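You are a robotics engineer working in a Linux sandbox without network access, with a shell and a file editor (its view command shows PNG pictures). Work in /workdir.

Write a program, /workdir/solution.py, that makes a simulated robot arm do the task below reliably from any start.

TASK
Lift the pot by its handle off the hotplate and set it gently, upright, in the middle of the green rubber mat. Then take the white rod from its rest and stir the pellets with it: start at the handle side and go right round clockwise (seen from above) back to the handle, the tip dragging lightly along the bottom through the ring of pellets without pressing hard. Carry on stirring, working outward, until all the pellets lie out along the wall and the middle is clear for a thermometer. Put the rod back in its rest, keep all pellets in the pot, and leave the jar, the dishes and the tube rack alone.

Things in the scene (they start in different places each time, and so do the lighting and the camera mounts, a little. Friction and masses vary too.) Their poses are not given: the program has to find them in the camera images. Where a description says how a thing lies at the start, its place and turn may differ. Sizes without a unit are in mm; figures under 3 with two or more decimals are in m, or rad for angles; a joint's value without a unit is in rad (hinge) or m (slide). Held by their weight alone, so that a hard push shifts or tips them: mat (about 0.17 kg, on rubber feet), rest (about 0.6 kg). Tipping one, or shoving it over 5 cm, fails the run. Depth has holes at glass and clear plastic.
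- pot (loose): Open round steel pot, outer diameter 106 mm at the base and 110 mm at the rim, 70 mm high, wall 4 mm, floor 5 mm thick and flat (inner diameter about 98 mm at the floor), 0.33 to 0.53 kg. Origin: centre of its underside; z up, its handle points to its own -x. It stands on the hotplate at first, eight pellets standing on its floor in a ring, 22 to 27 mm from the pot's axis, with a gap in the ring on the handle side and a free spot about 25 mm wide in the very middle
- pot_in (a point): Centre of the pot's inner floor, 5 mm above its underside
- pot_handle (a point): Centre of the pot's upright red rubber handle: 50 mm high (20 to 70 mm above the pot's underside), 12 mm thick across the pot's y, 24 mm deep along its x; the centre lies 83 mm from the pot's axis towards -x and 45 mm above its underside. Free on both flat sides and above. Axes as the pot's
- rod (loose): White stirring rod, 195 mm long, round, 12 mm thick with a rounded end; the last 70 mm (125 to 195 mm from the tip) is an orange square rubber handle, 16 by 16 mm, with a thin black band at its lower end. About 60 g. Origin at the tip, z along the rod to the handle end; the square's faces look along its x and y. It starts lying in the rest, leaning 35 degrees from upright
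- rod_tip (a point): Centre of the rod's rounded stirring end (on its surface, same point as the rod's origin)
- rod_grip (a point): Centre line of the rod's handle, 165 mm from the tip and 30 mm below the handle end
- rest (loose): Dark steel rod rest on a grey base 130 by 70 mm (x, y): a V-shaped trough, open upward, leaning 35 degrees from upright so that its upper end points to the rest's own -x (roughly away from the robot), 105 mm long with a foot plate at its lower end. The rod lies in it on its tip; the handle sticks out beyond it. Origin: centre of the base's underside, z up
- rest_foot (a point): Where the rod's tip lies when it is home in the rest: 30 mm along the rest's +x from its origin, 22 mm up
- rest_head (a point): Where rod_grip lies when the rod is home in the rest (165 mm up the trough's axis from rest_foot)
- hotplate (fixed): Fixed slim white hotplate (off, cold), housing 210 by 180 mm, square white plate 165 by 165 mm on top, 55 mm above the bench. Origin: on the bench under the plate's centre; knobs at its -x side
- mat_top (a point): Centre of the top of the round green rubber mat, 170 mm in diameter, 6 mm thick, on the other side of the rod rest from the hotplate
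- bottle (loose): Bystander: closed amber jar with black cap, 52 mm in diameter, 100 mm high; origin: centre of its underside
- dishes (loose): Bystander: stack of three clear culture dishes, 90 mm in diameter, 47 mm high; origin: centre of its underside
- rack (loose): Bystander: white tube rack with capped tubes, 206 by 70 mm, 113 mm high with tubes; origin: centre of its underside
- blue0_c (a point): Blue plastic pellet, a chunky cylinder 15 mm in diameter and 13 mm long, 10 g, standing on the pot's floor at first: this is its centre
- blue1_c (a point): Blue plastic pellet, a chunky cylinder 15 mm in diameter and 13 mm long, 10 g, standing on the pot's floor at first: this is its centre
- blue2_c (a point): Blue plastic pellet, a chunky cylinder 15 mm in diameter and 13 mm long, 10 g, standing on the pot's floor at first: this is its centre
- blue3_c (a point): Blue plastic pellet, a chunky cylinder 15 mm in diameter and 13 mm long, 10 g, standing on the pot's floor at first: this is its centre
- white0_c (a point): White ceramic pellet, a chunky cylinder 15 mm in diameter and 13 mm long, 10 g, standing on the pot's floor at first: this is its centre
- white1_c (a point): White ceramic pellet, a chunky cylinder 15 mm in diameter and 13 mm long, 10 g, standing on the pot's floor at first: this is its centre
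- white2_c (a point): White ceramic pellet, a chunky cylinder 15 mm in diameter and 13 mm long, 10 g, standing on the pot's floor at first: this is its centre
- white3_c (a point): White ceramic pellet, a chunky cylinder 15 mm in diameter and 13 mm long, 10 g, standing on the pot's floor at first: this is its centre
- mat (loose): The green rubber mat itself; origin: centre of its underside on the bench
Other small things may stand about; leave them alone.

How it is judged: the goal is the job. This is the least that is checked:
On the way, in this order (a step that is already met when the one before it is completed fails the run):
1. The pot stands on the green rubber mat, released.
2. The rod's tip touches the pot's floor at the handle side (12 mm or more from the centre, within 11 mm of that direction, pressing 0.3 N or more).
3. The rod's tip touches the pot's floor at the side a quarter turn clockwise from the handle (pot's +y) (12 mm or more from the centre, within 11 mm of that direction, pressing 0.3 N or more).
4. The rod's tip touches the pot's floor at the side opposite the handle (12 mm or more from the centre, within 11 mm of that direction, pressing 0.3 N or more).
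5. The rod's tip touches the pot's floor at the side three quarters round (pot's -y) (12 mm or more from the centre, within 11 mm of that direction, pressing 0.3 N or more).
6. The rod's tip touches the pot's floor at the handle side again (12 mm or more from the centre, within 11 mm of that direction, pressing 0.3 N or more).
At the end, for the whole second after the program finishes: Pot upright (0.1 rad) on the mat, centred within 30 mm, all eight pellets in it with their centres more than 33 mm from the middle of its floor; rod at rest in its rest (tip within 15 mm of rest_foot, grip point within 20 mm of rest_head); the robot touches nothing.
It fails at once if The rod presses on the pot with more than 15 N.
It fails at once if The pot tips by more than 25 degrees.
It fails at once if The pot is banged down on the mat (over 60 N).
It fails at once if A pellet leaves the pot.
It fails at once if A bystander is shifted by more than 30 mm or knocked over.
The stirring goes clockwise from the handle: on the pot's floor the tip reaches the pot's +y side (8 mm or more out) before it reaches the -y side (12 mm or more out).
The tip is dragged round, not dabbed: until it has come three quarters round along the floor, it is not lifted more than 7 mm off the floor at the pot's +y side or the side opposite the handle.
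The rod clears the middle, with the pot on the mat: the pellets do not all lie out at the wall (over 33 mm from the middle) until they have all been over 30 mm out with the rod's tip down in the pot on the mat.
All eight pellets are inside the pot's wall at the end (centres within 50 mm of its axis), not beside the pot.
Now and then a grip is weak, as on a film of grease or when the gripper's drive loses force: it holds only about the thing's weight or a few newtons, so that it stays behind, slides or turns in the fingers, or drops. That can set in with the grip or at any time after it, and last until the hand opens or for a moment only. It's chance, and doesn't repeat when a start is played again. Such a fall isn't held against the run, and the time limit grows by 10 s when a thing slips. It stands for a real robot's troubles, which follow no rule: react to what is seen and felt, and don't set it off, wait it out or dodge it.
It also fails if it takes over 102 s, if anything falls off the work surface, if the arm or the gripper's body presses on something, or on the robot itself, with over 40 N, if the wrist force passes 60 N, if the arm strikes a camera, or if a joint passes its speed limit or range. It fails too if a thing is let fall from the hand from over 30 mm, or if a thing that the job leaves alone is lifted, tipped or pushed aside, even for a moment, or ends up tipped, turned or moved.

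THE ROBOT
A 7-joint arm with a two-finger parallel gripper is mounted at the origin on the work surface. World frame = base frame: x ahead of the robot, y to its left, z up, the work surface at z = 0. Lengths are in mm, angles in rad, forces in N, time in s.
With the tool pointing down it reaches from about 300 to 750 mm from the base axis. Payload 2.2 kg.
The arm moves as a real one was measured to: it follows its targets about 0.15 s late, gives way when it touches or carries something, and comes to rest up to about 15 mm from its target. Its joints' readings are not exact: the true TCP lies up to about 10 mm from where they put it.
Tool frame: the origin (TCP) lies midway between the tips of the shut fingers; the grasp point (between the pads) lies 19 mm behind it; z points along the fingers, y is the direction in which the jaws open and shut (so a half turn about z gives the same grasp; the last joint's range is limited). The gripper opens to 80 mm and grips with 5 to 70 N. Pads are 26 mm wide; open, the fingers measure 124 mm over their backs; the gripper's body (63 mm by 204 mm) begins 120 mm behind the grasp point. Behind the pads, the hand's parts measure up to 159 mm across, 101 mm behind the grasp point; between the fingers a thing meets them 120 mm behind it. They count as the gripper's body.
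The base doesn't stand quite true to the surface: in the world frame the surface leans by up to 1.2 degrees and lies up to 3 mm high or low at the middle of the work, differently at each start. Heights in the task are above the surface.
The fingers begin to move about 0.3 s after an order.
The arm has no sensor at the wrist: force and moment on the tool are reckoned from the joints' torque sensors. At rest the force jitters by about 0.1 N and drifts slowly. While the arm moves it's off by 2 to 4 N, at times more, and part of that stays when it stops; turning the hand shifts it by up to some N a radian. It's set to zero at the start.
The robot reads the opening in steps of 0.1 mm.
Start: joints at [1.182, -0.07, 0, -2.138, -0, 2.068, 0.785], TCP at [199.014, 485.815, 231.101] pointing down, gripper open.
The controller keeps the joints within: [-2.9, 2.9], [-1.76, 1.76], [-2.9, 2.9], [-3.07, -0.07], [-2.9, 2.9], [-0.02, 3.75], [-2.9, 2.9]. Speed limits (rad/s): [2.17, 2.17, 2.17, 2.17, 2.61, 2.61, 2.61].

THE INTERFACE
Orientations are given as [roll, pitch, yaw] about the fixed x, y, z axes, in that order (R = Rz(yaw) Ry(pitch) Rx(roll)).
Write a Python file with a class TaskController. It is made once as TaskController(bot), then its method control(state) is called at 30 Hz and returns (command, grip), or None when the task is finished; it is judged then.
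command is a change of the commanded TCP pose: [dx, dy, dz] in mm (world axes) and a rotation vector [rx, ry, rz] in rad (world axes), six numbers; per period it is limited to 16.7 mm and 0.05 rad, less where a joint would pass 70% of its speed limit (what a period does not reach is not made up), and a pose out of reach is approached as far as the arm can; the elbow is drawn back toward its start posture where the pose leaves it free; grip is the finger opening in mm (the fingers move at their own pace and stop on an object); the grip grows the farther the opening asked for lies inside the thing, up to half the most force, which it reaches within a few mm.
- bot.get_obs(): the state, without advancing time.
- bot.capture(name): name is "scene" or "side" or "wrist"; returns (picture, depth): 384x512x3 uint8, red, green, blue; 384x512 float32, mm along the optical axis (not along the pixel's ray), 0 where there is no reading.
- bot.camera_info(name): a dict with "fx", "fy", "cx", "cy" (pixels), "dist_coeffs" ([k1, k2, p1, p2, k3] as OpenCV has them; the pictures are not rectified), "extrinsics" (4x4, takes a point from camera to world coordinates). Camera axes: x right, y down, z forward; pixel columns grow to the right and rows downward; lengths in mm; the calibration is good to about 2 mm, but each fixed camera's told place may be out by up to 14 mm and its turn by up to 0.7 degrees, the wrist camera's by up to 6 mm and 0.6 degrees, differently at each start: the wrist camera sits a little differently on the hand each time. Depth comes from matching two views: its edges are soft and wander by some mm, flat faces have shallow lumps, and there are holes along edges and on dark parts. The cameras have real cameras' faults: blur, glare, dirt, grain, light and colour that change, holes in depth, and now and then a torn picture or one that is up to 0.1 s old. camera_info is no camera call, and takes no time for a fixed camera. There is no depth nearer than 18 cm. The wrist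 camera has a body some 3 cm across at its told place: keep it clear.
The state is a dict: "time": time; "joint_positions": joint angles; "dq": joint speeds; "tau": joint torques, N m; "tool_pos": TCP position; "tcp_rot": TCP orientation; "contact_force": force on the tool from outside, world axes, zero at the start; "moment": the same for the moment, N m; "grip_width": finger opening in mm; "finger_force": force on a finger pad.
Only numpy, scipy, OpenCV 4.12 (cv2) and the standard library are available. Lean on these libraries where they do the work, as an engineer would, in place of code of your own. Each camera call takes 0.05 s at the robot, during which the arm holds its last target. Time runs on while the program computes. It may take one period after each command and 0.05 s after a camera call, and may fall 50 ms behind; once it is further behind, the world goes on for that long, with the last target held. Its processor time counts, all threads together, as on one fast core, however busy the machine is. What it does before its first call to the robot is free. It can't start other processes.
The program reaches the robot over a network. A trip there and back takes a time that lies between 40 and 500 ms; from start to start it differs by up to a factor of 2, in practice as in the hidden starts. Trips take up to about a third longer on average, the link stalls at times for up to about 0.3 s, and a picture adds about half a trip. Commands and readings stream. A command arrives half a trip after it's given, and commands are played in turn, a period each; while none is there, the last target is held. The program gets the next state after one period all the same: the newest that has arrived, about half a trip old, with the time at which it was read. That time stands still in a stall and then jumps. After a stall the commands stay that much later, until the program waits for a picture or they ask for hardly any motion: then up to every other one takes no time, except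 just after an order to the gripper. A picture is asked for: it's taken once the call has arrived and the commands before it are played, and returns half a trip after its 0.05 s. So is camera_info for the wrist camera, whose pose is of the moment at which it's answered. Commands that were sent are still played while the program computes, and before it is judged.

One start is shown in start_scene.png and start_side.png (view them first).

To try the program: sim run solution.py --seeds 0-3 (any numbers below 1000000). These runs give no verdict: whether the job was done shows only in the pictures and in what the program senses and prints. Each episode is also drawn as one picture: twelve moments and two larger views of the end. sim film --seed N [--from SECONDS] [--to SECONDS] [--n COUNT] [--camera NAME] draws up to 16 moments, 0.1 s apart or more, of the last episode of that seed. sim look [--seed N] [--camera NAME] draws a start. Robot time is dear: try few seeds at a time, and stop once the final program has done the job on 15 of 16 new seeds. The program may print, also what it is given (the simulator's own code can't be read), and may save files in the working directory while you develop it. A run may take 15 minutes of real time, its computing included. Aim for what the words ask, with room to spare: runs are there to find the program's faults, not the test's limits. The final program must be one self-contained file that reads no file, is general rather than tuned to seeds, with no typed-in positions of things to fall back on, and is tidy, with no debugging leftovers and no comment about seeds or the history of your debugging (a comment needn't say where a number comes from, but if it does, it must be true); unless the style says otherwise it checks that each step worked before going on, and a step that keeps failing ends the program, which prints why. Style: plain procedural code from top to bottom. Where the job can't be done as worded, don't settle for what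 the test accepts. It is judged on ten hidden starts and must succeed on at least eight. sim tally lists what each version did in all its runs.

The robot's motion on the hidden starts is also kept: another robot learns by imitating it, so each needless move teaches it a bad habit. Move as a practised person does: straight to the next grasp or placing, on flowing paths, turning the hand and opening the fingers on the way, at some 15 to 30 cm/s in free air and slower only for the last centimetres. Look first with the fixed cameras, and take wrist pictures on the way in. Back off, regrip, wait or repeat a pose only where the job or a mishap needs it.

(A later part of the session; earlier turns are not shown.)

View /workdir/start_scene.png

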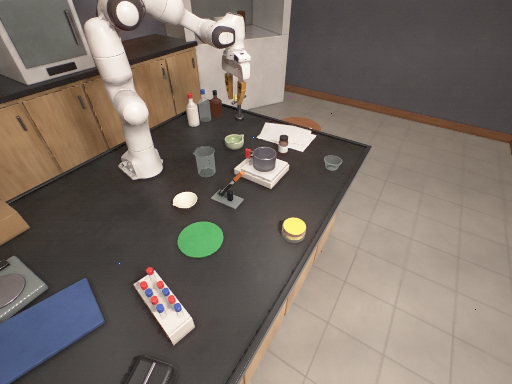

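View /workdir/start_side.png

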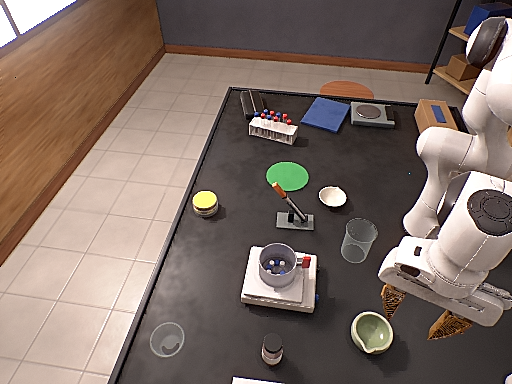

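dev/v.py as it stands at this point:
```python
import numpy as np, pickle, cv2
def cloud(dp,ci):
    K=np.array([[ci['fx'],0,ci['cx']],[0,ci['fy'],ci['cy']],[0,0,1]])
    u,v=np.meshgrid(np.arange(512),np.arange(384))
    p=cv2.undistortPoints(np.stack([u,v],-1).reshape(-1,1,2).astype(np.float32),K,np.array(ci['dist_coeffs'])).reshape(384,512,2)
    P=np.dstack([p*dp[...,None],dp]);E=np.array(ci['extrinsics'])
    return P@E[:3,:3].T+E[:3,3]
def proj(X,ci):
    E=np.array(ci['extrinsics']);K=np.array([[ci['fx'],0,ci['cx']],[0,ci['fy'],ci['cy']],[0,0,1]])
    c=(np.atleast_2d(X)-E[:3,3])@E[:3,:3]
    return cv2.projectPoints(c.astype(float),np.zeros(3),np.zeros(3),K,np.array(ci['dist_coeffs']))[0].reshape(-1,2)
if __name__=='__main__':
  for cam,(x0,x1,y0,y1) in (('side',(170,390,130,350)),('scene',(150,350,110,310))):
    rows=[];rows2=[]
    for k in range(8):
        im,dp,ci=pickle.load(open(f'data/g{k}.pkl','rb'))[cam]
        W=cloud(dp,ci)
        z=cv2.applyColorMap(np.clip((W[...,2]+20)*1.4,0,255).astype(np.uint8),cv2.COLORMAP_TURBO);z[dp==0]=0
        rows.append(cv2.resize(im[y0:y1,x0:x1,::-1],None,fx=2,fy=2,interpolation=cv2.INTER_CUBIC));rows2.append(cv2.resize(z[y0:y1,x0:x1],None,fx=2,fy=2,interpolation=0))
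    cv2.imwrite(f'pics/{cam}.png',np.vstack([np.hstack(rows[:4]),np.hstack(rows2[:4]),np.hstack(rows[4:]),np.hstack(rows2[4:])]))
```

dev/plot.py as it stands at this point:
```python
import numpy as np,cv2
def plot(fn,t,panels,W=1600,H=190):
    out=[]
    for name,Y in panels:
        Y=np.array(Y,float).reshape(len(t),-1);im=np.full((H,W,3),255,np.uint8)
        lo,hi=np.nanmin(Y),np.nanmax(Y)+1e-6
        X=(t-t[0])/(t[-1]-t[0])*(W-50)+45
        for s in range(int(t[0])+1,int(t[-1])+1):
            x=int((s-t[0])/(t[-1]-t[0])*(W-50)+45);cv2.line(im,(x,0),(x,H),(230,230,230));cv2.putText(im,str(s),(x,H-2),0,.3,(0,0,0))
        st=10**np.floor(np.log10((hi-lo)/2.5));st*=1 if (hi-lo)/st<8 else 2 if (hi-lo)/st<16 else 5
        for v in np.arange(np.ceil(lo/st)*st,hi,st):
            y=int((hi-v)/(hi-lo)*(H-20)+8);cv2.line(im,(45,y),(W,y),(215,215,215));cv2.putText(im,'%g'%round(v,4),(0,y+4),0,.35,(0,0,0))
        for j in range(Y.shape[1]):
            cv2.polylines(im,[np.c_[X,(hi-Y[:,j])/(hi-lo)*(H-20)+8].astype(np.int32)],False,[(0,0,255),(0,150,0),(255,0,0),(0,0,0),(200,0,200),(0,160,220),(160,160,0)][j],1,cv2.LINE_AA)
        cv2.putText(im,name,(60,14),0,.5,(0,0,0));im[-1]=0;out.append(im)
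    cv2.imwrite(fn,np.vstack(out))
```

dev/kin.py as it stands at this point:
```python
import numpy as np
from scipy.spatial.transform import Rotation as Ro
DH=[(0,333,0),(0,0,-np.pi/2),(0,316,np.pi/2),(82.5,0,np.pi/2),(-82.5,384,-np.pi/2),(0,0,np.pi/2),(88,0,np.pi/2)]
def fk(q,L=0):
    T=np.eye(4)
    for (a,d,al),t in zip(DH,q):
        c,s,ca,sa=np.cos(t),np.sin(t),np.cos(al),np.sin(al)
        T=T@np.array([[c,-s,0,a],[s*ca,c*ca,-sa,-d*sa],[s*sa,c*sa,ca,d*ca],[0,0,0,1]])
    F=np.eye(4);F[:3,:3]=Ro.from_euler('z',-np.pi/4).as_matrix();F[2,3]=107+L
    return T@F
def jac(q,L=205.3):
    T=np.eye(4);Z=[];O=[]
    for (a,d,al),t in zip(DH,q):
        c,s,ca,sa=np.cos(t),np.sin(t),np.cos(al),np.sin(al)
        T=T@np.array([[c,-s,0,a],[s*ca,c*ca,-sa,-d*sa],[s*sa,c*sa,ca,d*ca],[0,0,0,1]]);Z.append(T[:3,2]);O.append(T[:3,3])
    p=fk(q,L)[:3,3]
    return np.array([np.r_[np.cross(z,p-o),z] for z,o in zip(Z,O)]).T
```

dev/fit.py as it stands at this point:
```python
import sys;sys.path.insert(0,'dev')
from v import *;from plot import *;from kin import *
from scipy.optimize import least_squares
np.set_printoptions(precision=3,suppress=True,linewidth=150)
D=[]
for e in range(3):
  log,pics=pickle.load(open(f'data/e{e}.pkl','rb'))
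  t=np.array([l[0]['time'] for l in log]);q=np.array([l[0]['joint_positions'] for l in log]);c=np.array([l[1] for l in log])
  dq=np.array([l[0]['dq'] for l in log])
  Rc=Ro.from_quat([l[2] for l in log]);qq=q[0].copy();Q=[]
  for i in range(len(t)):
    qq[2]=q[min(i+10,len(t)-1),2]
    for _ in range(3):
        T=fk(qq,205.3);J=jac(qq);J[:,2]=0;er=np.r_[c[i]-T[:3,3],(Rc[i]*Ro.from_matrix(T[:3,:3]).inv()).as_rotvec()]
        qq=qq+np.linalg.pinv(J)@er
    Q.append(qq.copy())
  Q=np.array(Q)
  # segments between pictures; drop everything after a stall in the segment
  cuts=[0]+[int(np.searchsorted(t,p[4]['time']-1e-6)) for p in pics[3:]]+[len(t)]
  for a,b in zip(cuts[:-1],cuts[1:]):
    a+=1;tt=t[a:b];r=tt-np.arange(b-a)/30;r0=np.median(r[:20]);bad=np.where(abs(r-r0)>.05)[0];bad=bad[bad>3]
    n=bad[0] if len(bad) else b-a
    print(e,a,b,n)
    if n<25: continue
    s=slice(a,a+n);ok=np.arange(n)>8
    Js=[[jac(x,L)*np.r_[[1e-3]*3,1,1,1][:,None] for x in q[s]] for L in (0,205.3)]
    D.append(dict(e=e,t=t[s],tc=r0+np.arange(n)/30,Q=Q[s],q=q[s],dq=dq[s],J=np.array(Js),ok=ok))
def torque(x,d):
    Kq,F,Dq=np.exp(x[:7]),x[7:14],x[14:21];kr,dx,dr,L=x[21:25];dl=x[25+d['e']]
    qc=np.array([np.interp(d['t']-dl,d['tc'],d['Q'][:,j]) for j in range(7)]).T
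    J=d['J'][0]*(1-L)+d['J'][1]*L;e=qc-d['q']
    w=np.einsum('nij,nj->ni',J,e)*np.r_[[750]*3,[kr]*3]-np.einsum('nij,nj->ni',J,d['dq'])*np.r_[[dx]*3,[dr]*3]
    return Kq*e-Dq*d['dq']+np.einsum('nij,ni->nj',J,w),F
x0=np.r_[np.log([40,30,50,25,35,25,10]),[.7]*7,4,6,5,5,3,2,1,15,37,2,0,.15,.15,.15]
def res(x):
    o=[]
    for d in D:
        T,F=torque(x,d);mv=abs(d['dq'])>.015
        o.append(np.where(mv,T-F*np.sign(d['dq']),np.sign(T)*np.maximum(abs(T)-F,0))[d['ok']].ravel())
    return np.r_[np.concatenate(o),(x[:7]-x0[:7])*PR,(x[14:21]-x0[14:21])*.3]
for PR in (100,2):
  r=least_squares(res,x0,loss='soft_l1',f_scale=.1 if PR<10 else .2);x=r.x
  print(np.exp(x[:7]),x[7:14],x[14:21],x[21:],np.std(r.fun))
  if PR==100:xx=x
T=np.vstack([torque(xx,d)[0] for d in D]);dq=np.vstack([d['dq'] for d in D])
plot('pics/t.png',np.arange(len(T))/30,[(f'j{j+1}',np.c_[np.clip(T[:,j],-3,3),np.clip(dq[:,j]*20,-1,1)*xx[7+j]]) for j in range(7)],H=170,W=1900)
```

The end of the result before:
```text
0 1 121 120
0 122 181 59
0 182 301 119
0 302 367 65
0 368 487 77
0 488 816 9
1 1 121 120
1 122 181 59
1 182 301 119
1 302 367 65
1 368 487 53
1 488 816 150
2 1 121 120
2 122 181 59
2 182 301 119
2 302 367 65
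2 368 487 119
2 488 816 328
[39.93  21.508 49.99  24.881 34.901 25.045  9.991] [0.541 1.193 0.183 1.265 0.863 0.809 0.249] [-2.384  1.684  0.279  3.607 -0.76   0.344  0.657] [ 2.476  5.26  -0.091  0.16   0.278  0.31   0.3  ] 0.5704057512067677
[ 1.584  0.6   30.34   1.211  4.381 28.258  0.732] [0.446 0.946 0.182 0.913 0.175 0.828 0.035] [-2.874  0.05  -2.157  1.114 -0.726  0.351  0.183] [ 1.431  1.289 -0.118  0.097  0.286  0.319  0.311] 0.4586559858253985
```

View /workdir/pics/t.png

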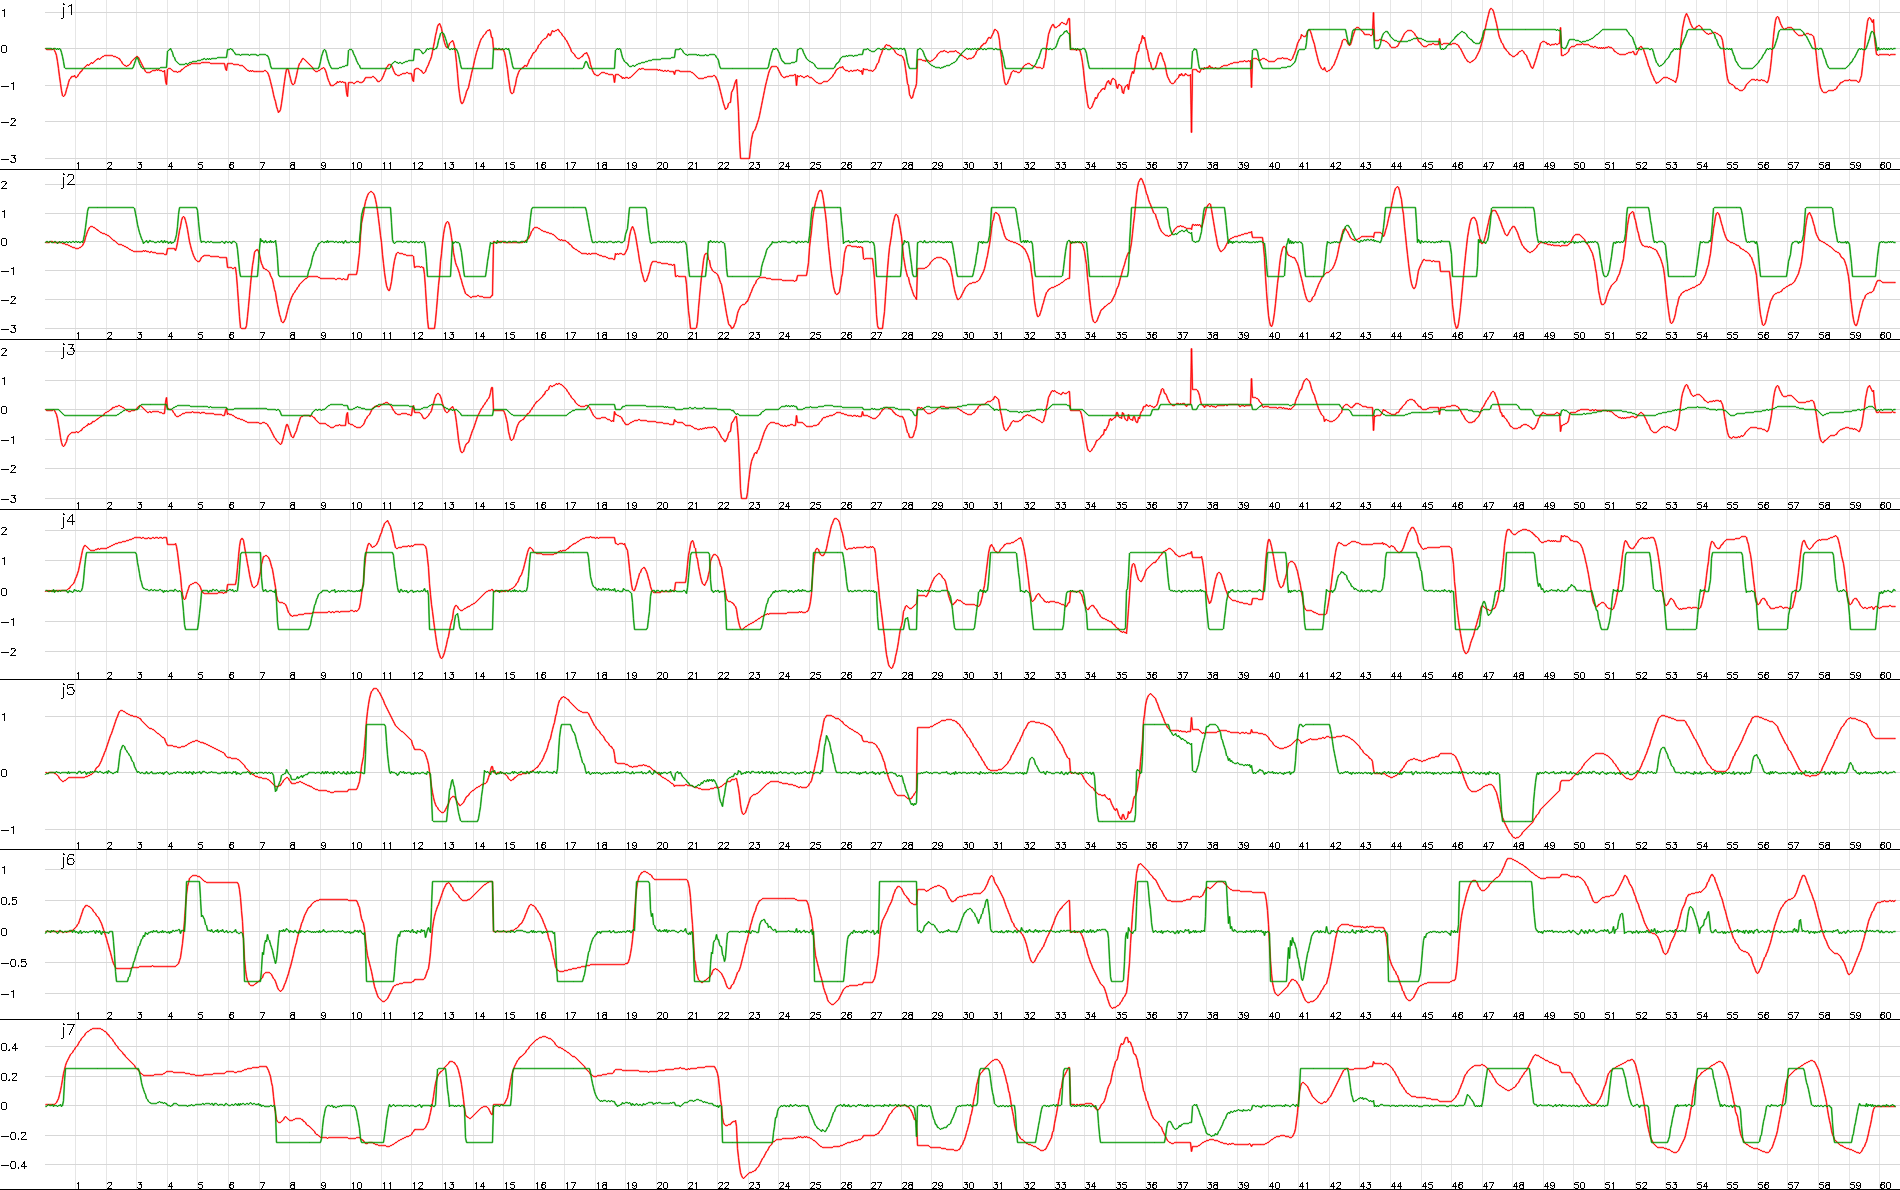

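```bash
cd /workdir; python3 - <<'E'
s=open('dev/fit.py').read()
s=s[:s.index('def torque')]+'''
from scipy.signal import savgol_filter
for d in D: d['dd']=savgol_filter(d['dq'],7,2,deriv=1,delta=1/30,axis=0)
def torque(x,d):
    Kq,F,Dq=np.exp(x[:7]),x[7:14],np.array([4,6,5,5,3,2,1])*x[14];kr,dx,dr,L=x[21:25];dl=x[25+d['e']];b=x[28:35];m=x[15];I=x[16]
    qc=np.array([np.interp(d['t']-dl,d['tc'],d['Q'][:,j]) for j in range(7)]).T
    J=d['J'][0]*(1-L)+d['J'][1]*L;e=qc-d['q']
    w=np.einsum('nij,nj->ni',J,e)*np.r_[[x[17]]*3,[kr]*3]-np.einsum('nij,nj->ni',J,d['dq'])*np.r_[[dx]*3,[dr]*3]-np.einsum('nij,nj->ni',J,d['dd'])*np.r_[[m]*3,0,0,0]
    return Kq*e-Dq*d['dq']+np.einsum('nij,ni->nj',J,w)-b-I*d['dd']*np.r_[1,1,1,1,.3,.3,.3],F
x0=np.r_[np.log([40,30,50,25,35,25,10]),[.7]*7,1,5,.3,750,0,0,0,15,37,2,0,.15,.15,.15,[0]*7]
def res(x):
    o=[]
    for d in D:
        T,F=torque(x,d);mv=abs(d['dq'])>.015
        o.append(np.where(mv,T-F*np.sign(d['dq']),np.sign(T)*np.maximum(abs(T)-F,0))[d['ok']].ravel())
    return np.r_[np.concatenate(o),(x[:7]-x0[:7])*1000,(x[14]-1)*1000,x[18:21]]
r=least_squares(res,x0,loss='soft_l1',f_scale=.1,x_scale='jac');xx=x=r.x
print(np.exp(x[:7]),'F',x[7:14],x[14:18],x[21:28],'b',x[28:],np.median(abs(r.fun)),np.std(r.fun))
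'''+s[s.index('T=np.vstack'):]
open('dev/fit.py','w').write(s)
E
python3 dev/fit.py | tail -2
```

View /workdir/pics/t.png

```text
2 488 816 328
[40.    30.001 49.999 25.    35.    24.999 10.   ] F [0.142 0.39  0.192 0.509 0.739 0.958 0.286] [ 1.     0.571  0.354 77.238] [2.376 1.687 0.57  0.524 0.197 0.223 0.212] b [-0.05  -0.18  -0.076  0.056  0.177 -0.108  0.008] 0.03049306682330835 0.18718211934539522
```

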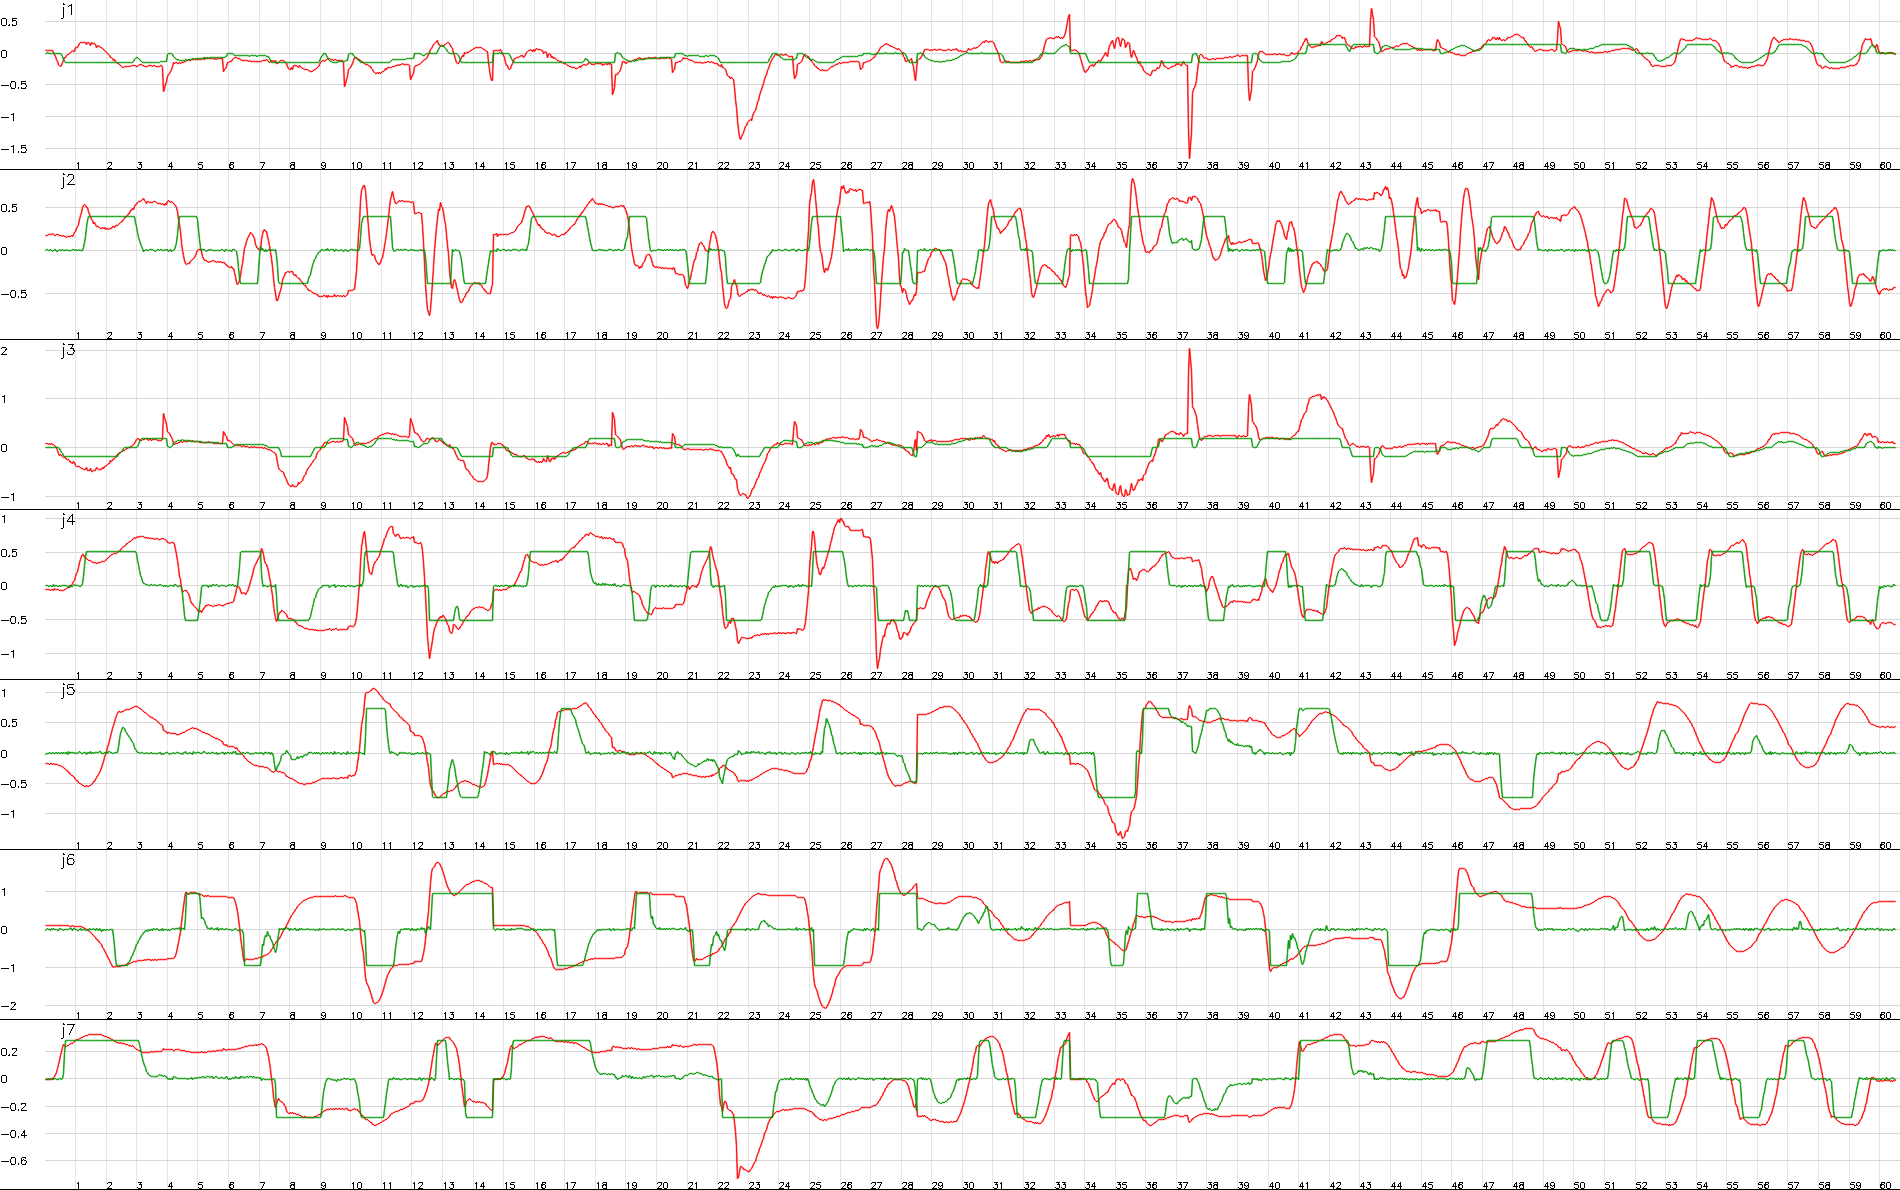

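```bash
cd /workdir; cat > dev/fit2.py <<'E'
import sys;sys.path.insert(0,'dev')
from v import *;from plot import *;from kin import *
from scipy.optimize import least_squares
np.set_printoptions(precision=3,suppress=True,linewidth=170)
S=np.r_[[1e-3]*3,1,1,1][:,None]
def massJ(q):
    J=jac(q,-60)[:3]*1e-3; 
    T=np.eye(4);Z=[];O=[]
    for (a,d,al),t in zip(DH,q):
        c,s,ca,sa=np.cos(t),np.sin(t),np.cos(al),np.sin(al)
        T=T@np.array([[c,-s,0,a],[s*ca,c*ca,-sa,-d*sa],[s*sa,c*sa,ca,d*ca],[0,0,0,1]]);Z.append(T[:3,2]);O.append(T[:3,3])
    M=2.2*J.T@J
    for p,n,m in((O[3],3,6),(O[5],5,3.2)):
        Je=np.array([np.cross(z,p-o)*(i<n) for i,(z,o) in enumerate(zip(Z,O))]).T*1e-3;M+=m*Je.T@Je
    return M
def ik(q0,c,Rc,k=.02):
    qq=q0.copy();Q=[]
    for i in range(len(c)):
      for it in range(2):
        T=fk(qq,205.3);J=jac(qq);er=np.r_[c[i]-T[:3,3],(Rc[i]*Ro.from_matrix(T[:3,:3]).inv()).as_rotvec()]
        Ji=np.linalg.pinv(J);qq=qq+Ji@er-(it==0)*(np.eye(7)-Ji@J)[:,2]*qq[2]*k
      Q.append(qq)
    return np.array(Q)
def load(files):
  D=[]
  for e,f in enumerate(files):
    log,pics=pickle.load(open(f,'rb'))
    t=np.array([l[0]['time'] for l in log]);q=np.array([l[0]['joint_positions'] for l in log]);c=np.array([l[1] for l in log])
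    Q=ik(q[0],c,Ro.from_quat([l[2] for l in log]))
    print('q3',Q[:-9:80,2],q[9::80,2])
    cuts=[0]+[int(np.searchsorted(t,p[4]['time']-1e-6)) for p in pics[3:]]+[len(t)]
    for a,b in zip(cuts[:-1],cuts[1:]):
        a+=1;tt=t[a:b];r=tt-np.arange(b-a)/30;r0=np.median(r[:20]);bad=np.where(abs(r-r0)>.05)[0];bad=bad[bad>3]
        n=bad[0] if len(bad) else b-a
        if n<25: continue
        s=slice(a,a+n);g=r0+np.arange(n)/30
        qm=np.array([np.interp(g,t[s],q[s,j]) for j in range(7)]).T
        D.append(dict(Q=Q[s],q=qm,J0=np.array([jac(x,0)*S for x in qm]),J1=np.array([jac(x)*S for x in qm]),M=np.array([massJ(x) for x in qm])))
  return D
def sim(X,d,dl):
    B=len(X);Kq=np.exp(X[:,:7]);F=X[:,7:14];b=X[:,14:21];kx,kr,L,dj,dx,m,I=X[:,21:28].T;dt=1/30
    q=np.tile(d['q'][0],(B,1));v=q*0;f=q*0;out=[];n=len(d['q']);E=np.eye(7)
    for i in range(n):
        u=np.clip(i-dl*30,0,n-1.001);k=u.astype(int);qc=d['Q'][k]+(u-k)[:,None]*(d['Q'][k+1]-d['Q'][k])
        J=d['J0'][i]+L[:,None,None]*(d['J1'][i]-d['J0'][i]);Gp=J[:,:3].transpose(0,2,1)@J[:,:3];Gr=J[:,3:].transpose(0,2,1)@J[:,3:]
        K=Kq[:,:,None]*E+kx[:,None,None]*Gp+kr[:,None,None]*Gr
        Dm=dj[:,None,None]*np.diag([4,6,5,5,3,2,1])+dx[:,None,None]*(37*Gp+2*Gr)
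        M=m[:,None,None]*d['M'][i]+I[:,None,None]*E
        A=M/dt+Dm+K*dt;r=(M@v[...,None])[...,0]/dt+(K@(qc-q)[...,None])[...,0]-b
        W=np.linalg.inv(A);v=(W@(r-f)[...,None])[...,0]
        for _ in range(8):
            for j in range(7):
                fn=np.clip(f[:,j]+v[:,j]/W[:,j,j],-F[:,j],F[:,j]);v-=W[:,:,j]*(fn-f[:,j])[:,None];f[:,j]=fn
        q=q+v*dt;out.append(q)
    return np.array(out).transpose(1,0,2)
def resid(X,D):
    o=[]
    for k,d in enumerate(D):
        e=sim(X,d,X[:,28+k])-d['q'];x=np.einsum('nij,bnj->bni',d['J1'],e)*np.r_[1e3,1e3,1e3,200,200,100]
        o+=[x.reshape(len(X),-1),e.reshape(len(X),-1)*100]
    return np.hstack(o+[(X[:,:7]-x0[:7])*np.r_[30,300,30,30,30,30,30]])
if __name__=='__main__':
    D=load([f'data/e{e}.pkl' for e in range(3)])
    x0=np.r_[np.log([40,30,50,25,35,25,10]),.5,1,.5,1,.8,.8,.3,[0]*7,500,5,0,1,1,1,.1,[.2]*len(D)]
    h=np.r_[[.02]*21,10,.3,.02,.02,.02,.03,.01,[.003]*len(D)]
    def J(x):
        R=resid(np.vstack([x,x+np.diag(h)]),D);return ((R[1:]-R[0])/h[:,None]).T
    r=least_squares(lambda x:resid(x[None],D)[0],x0,J,x_scale=h,loss='soft_l1',max_nfev=25);x=r.x
    print('Kq',np.exp(x[:7]),'\nF',x[7:14],'\nb',x[14:21],'\nkx kr L dj dx m I',x[21:28],x[28:],np.std(r.fun));np.save('data/model.npy',x)
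    e=np.vstack([np.einsum('nij,nj->ni',d['J1'],sim(x[None],d,x[None,28+k])[0]-d['q']) for k,d in enumerate(D)])
    plot('pics/t.png',np.arange(len(e))/30,[('pos',e[:,:3]*1e3),('rot',np.degrees(e[:,3:]))],H=250)
E
time OMP_NUM_THREADS=1 python3 dev/fit2.py
```

View /workdir/pics/t.png

```text
q3 [ 0.    -0.196 -0.085 -0.12  -0.115 -0.044 -0.131 -0.037  0.002  0.01  -0.015] [-0.    -0.191 -0.085 -0.112 -0.112 -0.011 -0.115 -0.025  0.01   0.009 -0.016]
q3 [ 0.    -0.217 -0.094 -0.094 -0.079 -0.034 -0.119 -0.035  0.002  0.009 -0.012] [ 0.    -0.21  -0.09  -0.077 -0.078 -0.027 -0.11  -0.022  0.009  0.007 -0.011]
q3 [ 0.    -0.685 -0.339  0.022  0.092  0.05   0.128  0.063  0.042  0.032  0.006] [ 0.    -0.59  -0.244  0.087  0.115  0.065  0.11   0.042  0.017  0.006 -0.016]
Kq [ 65.084  29.987 115.576  19.54   30.005  25.431  11.304] 
F [0.71  1.175 0.638 0.832 0.593 0.842 0.447] 
b [ 0.208 -0.735 -0.955  0.42   0.252 -0.027  0.076] 
kx kr L dj dx m I [701.022  10.741   0.009   0.821   0.69    1.012   0.018] [0.231 0.223 0.235 0.242 0.229 0.256 0.243 0.284 0.266 0.257 0.259 0.257 0.228 0.252 0.262 0.252 0.253] 1.3620842914520543
/workdir/dev/fit2.py:49: RuntimeWarning: overflow encountered in divide
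  A=M/dt+Dm+K*dt;r=(M@v[...,None])[...,0]/dt+(K@(qc-q)[...,None])[...,0]-b
/workdir/dev/fit2.py:49: RuntimeWarning: overflow encountered in matmul
  A=M/dt+Dm+K*dt;r=(M@v[...,None])[...,0]/dt+(K@(qc-q)[...,None])[...,0]-b
/workdir/dev/fit2.py:49: RuntimeWarning: overflow encountered in add
  A=M/dt+Dm+K*dt;r=(M@v[...,None])[...,0]/dt+(K@(qc-q)[...,None])[...,0]-b
/workdir/dev/fit2.py:50: RuntimeWarning: invalid value encountered in matmul
  W=np.linalg.inv(A);v=(W@(r-f)[...,None])[...,0]
/workdir/dev/fit2.py:59: RuntimeWarning: overflow encountered in multiply
  e=sim(X,d,X[:,28+k])-d['q'];x=np.einsum('nij,bnj->bni',d['J1'],e)*np.r_[1e3,1e3,1e3,200,200,100]
/workdir/dev/fit2.py:60: RuntimeWarning: overflow encountered in multiply
  o+=[x.reshape(len(X),-1),e.reshape(len(X),-1)*100]

real	0m35.586s
user	0m35.083s
sys	0m0.170s
```

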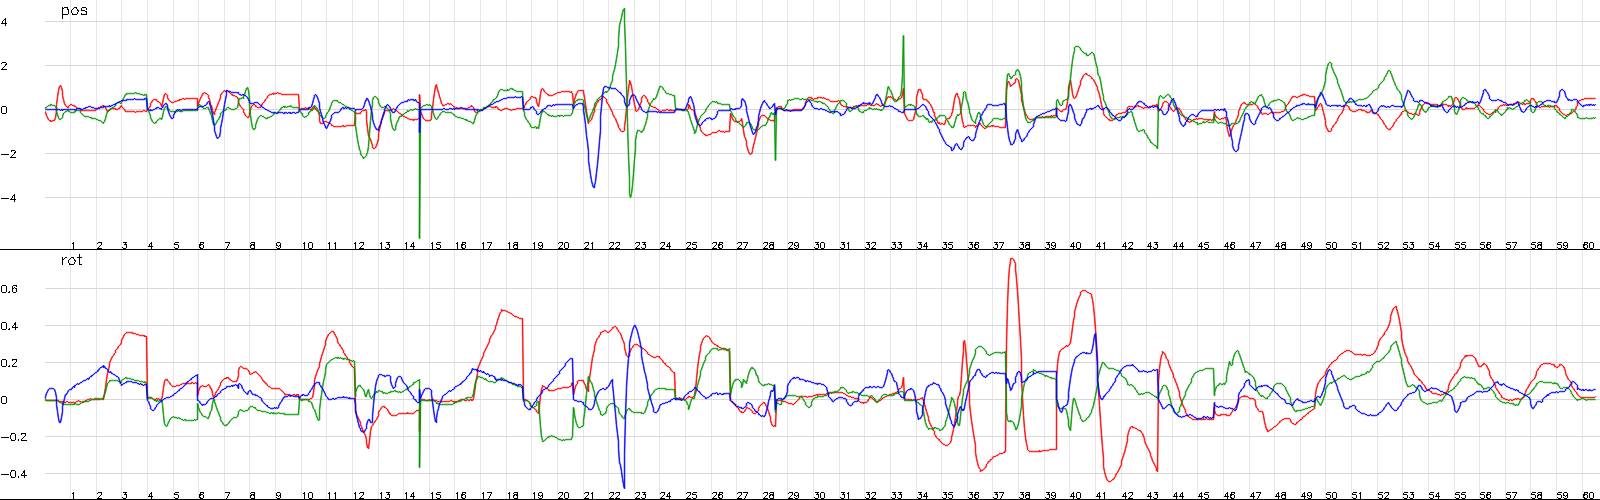

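```bash
cd /workdir; sed -i 's/(X\[:,:7\]-x0\[:7\])\*np.r_\[30,300,30,30,30,30,30\]/(X[:,:7]-x0[:7])*1000,(X[:,21:22]-750)*1,X[:,23:24]*1000/' dev/fit2.py; OMP_NUM_THREADS=1 python3 dev/fit2.py 2>/dev/null | tail -4
cat > dev/d.py <<'E'
import sys;sys.path.insert(0,'dev')
from fit2 import *
x=np.load('data/model.npy');Kq=np.exp(x[:7]);F=x[7:14];b=x[14:21]
img=np.full((1000,2000,3),255,np.uint8)
for row,e in enumerate((0,2)):
  log,pics=pickle.load(open(f'data/e{e}.pkl','rb'));q0=log[-1][0]['joint_positions'].copy();T0=fk(q0,205.3);R0=Ro.from_matrix(T0[:3,:3]);a=R0.inv().apply([0,0,-146]);c0=T0[:3,3]+[0,0,-146]
  for col,(g,lock,dl) in enumerate(((0,0,.003),(1,0,.003),(1,1,.003),(1,1,.001))):
    J=jac(q0);Jt=J[:3]+np.cross(J[3:].T,[0,0,-146]).T;G=J[3:][:,[0,1,3]]@np.linalg.inv(Jt[:,[0,1,3]])
    K=np.diag(Kq)+(jac(q0,0)*S).T@np.diag([x[21]]*3+[x[22]]*3)@(jac(q0,0)*S)
    s=np.zeros(7);C=[];RC=[];last=None
    for i in range(330):
        t=i/30;d=min(22,t*15)*np.r_[np.cos(-t*2),np.sin(-t*2),0];w=G@d*lock;R=Ro.from_rotvec(w)*R0;p=c0+d-R.apply(a)
        if last is not None: s=np.clip(s+np.linalg.pinv(J)@(np.r_[p,w]-last)/(dl*np.r_[.5,1,.5,1,3,3,3]),-1,1)
        last=np.r_[p,w];o=J@np.linalg.solve(K,b+g*F*s);C.append(p+o[:3]);RC.append((Ro.from_rotvec(o[3:])*R).as_quat())
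    Q=ik(q0,np.array(C),Ro.from_quat(RC));n=len(Q)
    q=sim(x[None],dict(Q=Q,q=Q*0+q0,J0=[jac(u,0)*S for u in Q],J1=[jac(u)*S for u in Q],M=[massJ(q0)]*n),np.array([.1]))[0]
    tip=np.array([(fk(u,205.3)@np.r_[a,1])[:3] for u in q])-c0
    print(e,g,lock,dl,np.percentile(np.hypot(*tip[80:,:2].T),[0,100]),np.percentile(tip[80:,2],[0,100]))
E
python3 dev/d.py
```

```text
Kq [40.005 29.998 50.013 24.992 34.999 25.006 10.001] 
F [0.414 1.221 0.239 0.962 0.717 0.875 0.466] 
b [ 0.045 -0.792 -0.596  0.461  0.301 -0.019  0.095] 
kx kr L dj dx m I [749.759  14.1    -0.      0.91    0.807   1.092   0.02 ] [0.23  0.219 0.231 0.239 0.225 0.254 0.239 0.28  0.264 0.255 0.259 0.251 0.223 0.248 0.26  0.248 0.257] 1.3795012331553669
0 0 0 0.003 [20.511 27.864] [-2.618  2.249]
0 1 0 0.003 [21.011 23.258] [-0.837  0.62 ]
0 1 1 0.003 [21.196 23.444] [-0.683  0.565]
0 1 1 0.001 [21.226 23.38 ] [-0.622  0.378]
2 0 0 0.003 [21.27  29.115] [-2.428  1.984]
2 1 0 0.003 [20.663 22.894] [-0.868  0.627]
2 1 1 0.003 [20.545 24.555] [-0.66   0.492]
2 1 1 0.001 [20.823 23.635] [-0.52   0.323]
```

```bash
cd /workdir; cat > dev/f.py <<'E'
import sys;sys.path.insert(0,'dev')
from v import *;from kin import *
r=[]
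for k in range(8):
    d=pickle.load(open(f'data/g{k}.pkl','rb'));im,dp,ci=d['wrist'];st=d['st'];R=Ro.from_euler('xyz',st['tcp_rot'])
    c=cv2.resize(im[200:290,150:370,::-1],None,fx=4,fy=4,interpolation=cv2.INTER_CUBIC)
    for y in(-40,40):
      for x,z in((0,0),(13,0),(13,-38),(-13,-38)):
        u=proj(st['tool_pos']+R.apply([x,y,z]),ci)[0];cv2.circle(c,tuple(((u+.5-[150,200])*4).astype(int)),2,(255,0,0),-1)
    r.append(c)
cv2.imwrite('pics/t.png',np.vstack([np.hstack(r[i:i+2]) for i in range(0,8,2)]))
r=[]
for e in range(3):
    log,pics=pickle.load(open(f'data/e{e}.pkl','rb'));q=[]
    for i,(x0,x1) in((3,(170,370)),(5,(220,340))):
        tag,im,dp,ci,st=pics[i];W=cloud(dp,ci);z=cv2.applyColorMap(np.clip((W[...,2]-(40 if i==3 else 0))*(2.5 if i==3 else 1.3),0,255).astype(np.uint8),cv2.COLORMAP_TURBO);z[dp==0]=0
        q+=[im[:220,x0:x1,::-1],z[:220,x0:x1]]
    r.append(np.hstack(q))
cv2.imwrite('pics/u.png',cv2.resize(np.vstack(r),None,fx=2.5,fy=2.5,interpolation=cv2.INTER_CUBIC))
E
python3 dev/f.py
```

View /workdir/pics/t.png

View /workdir/pics/u.png

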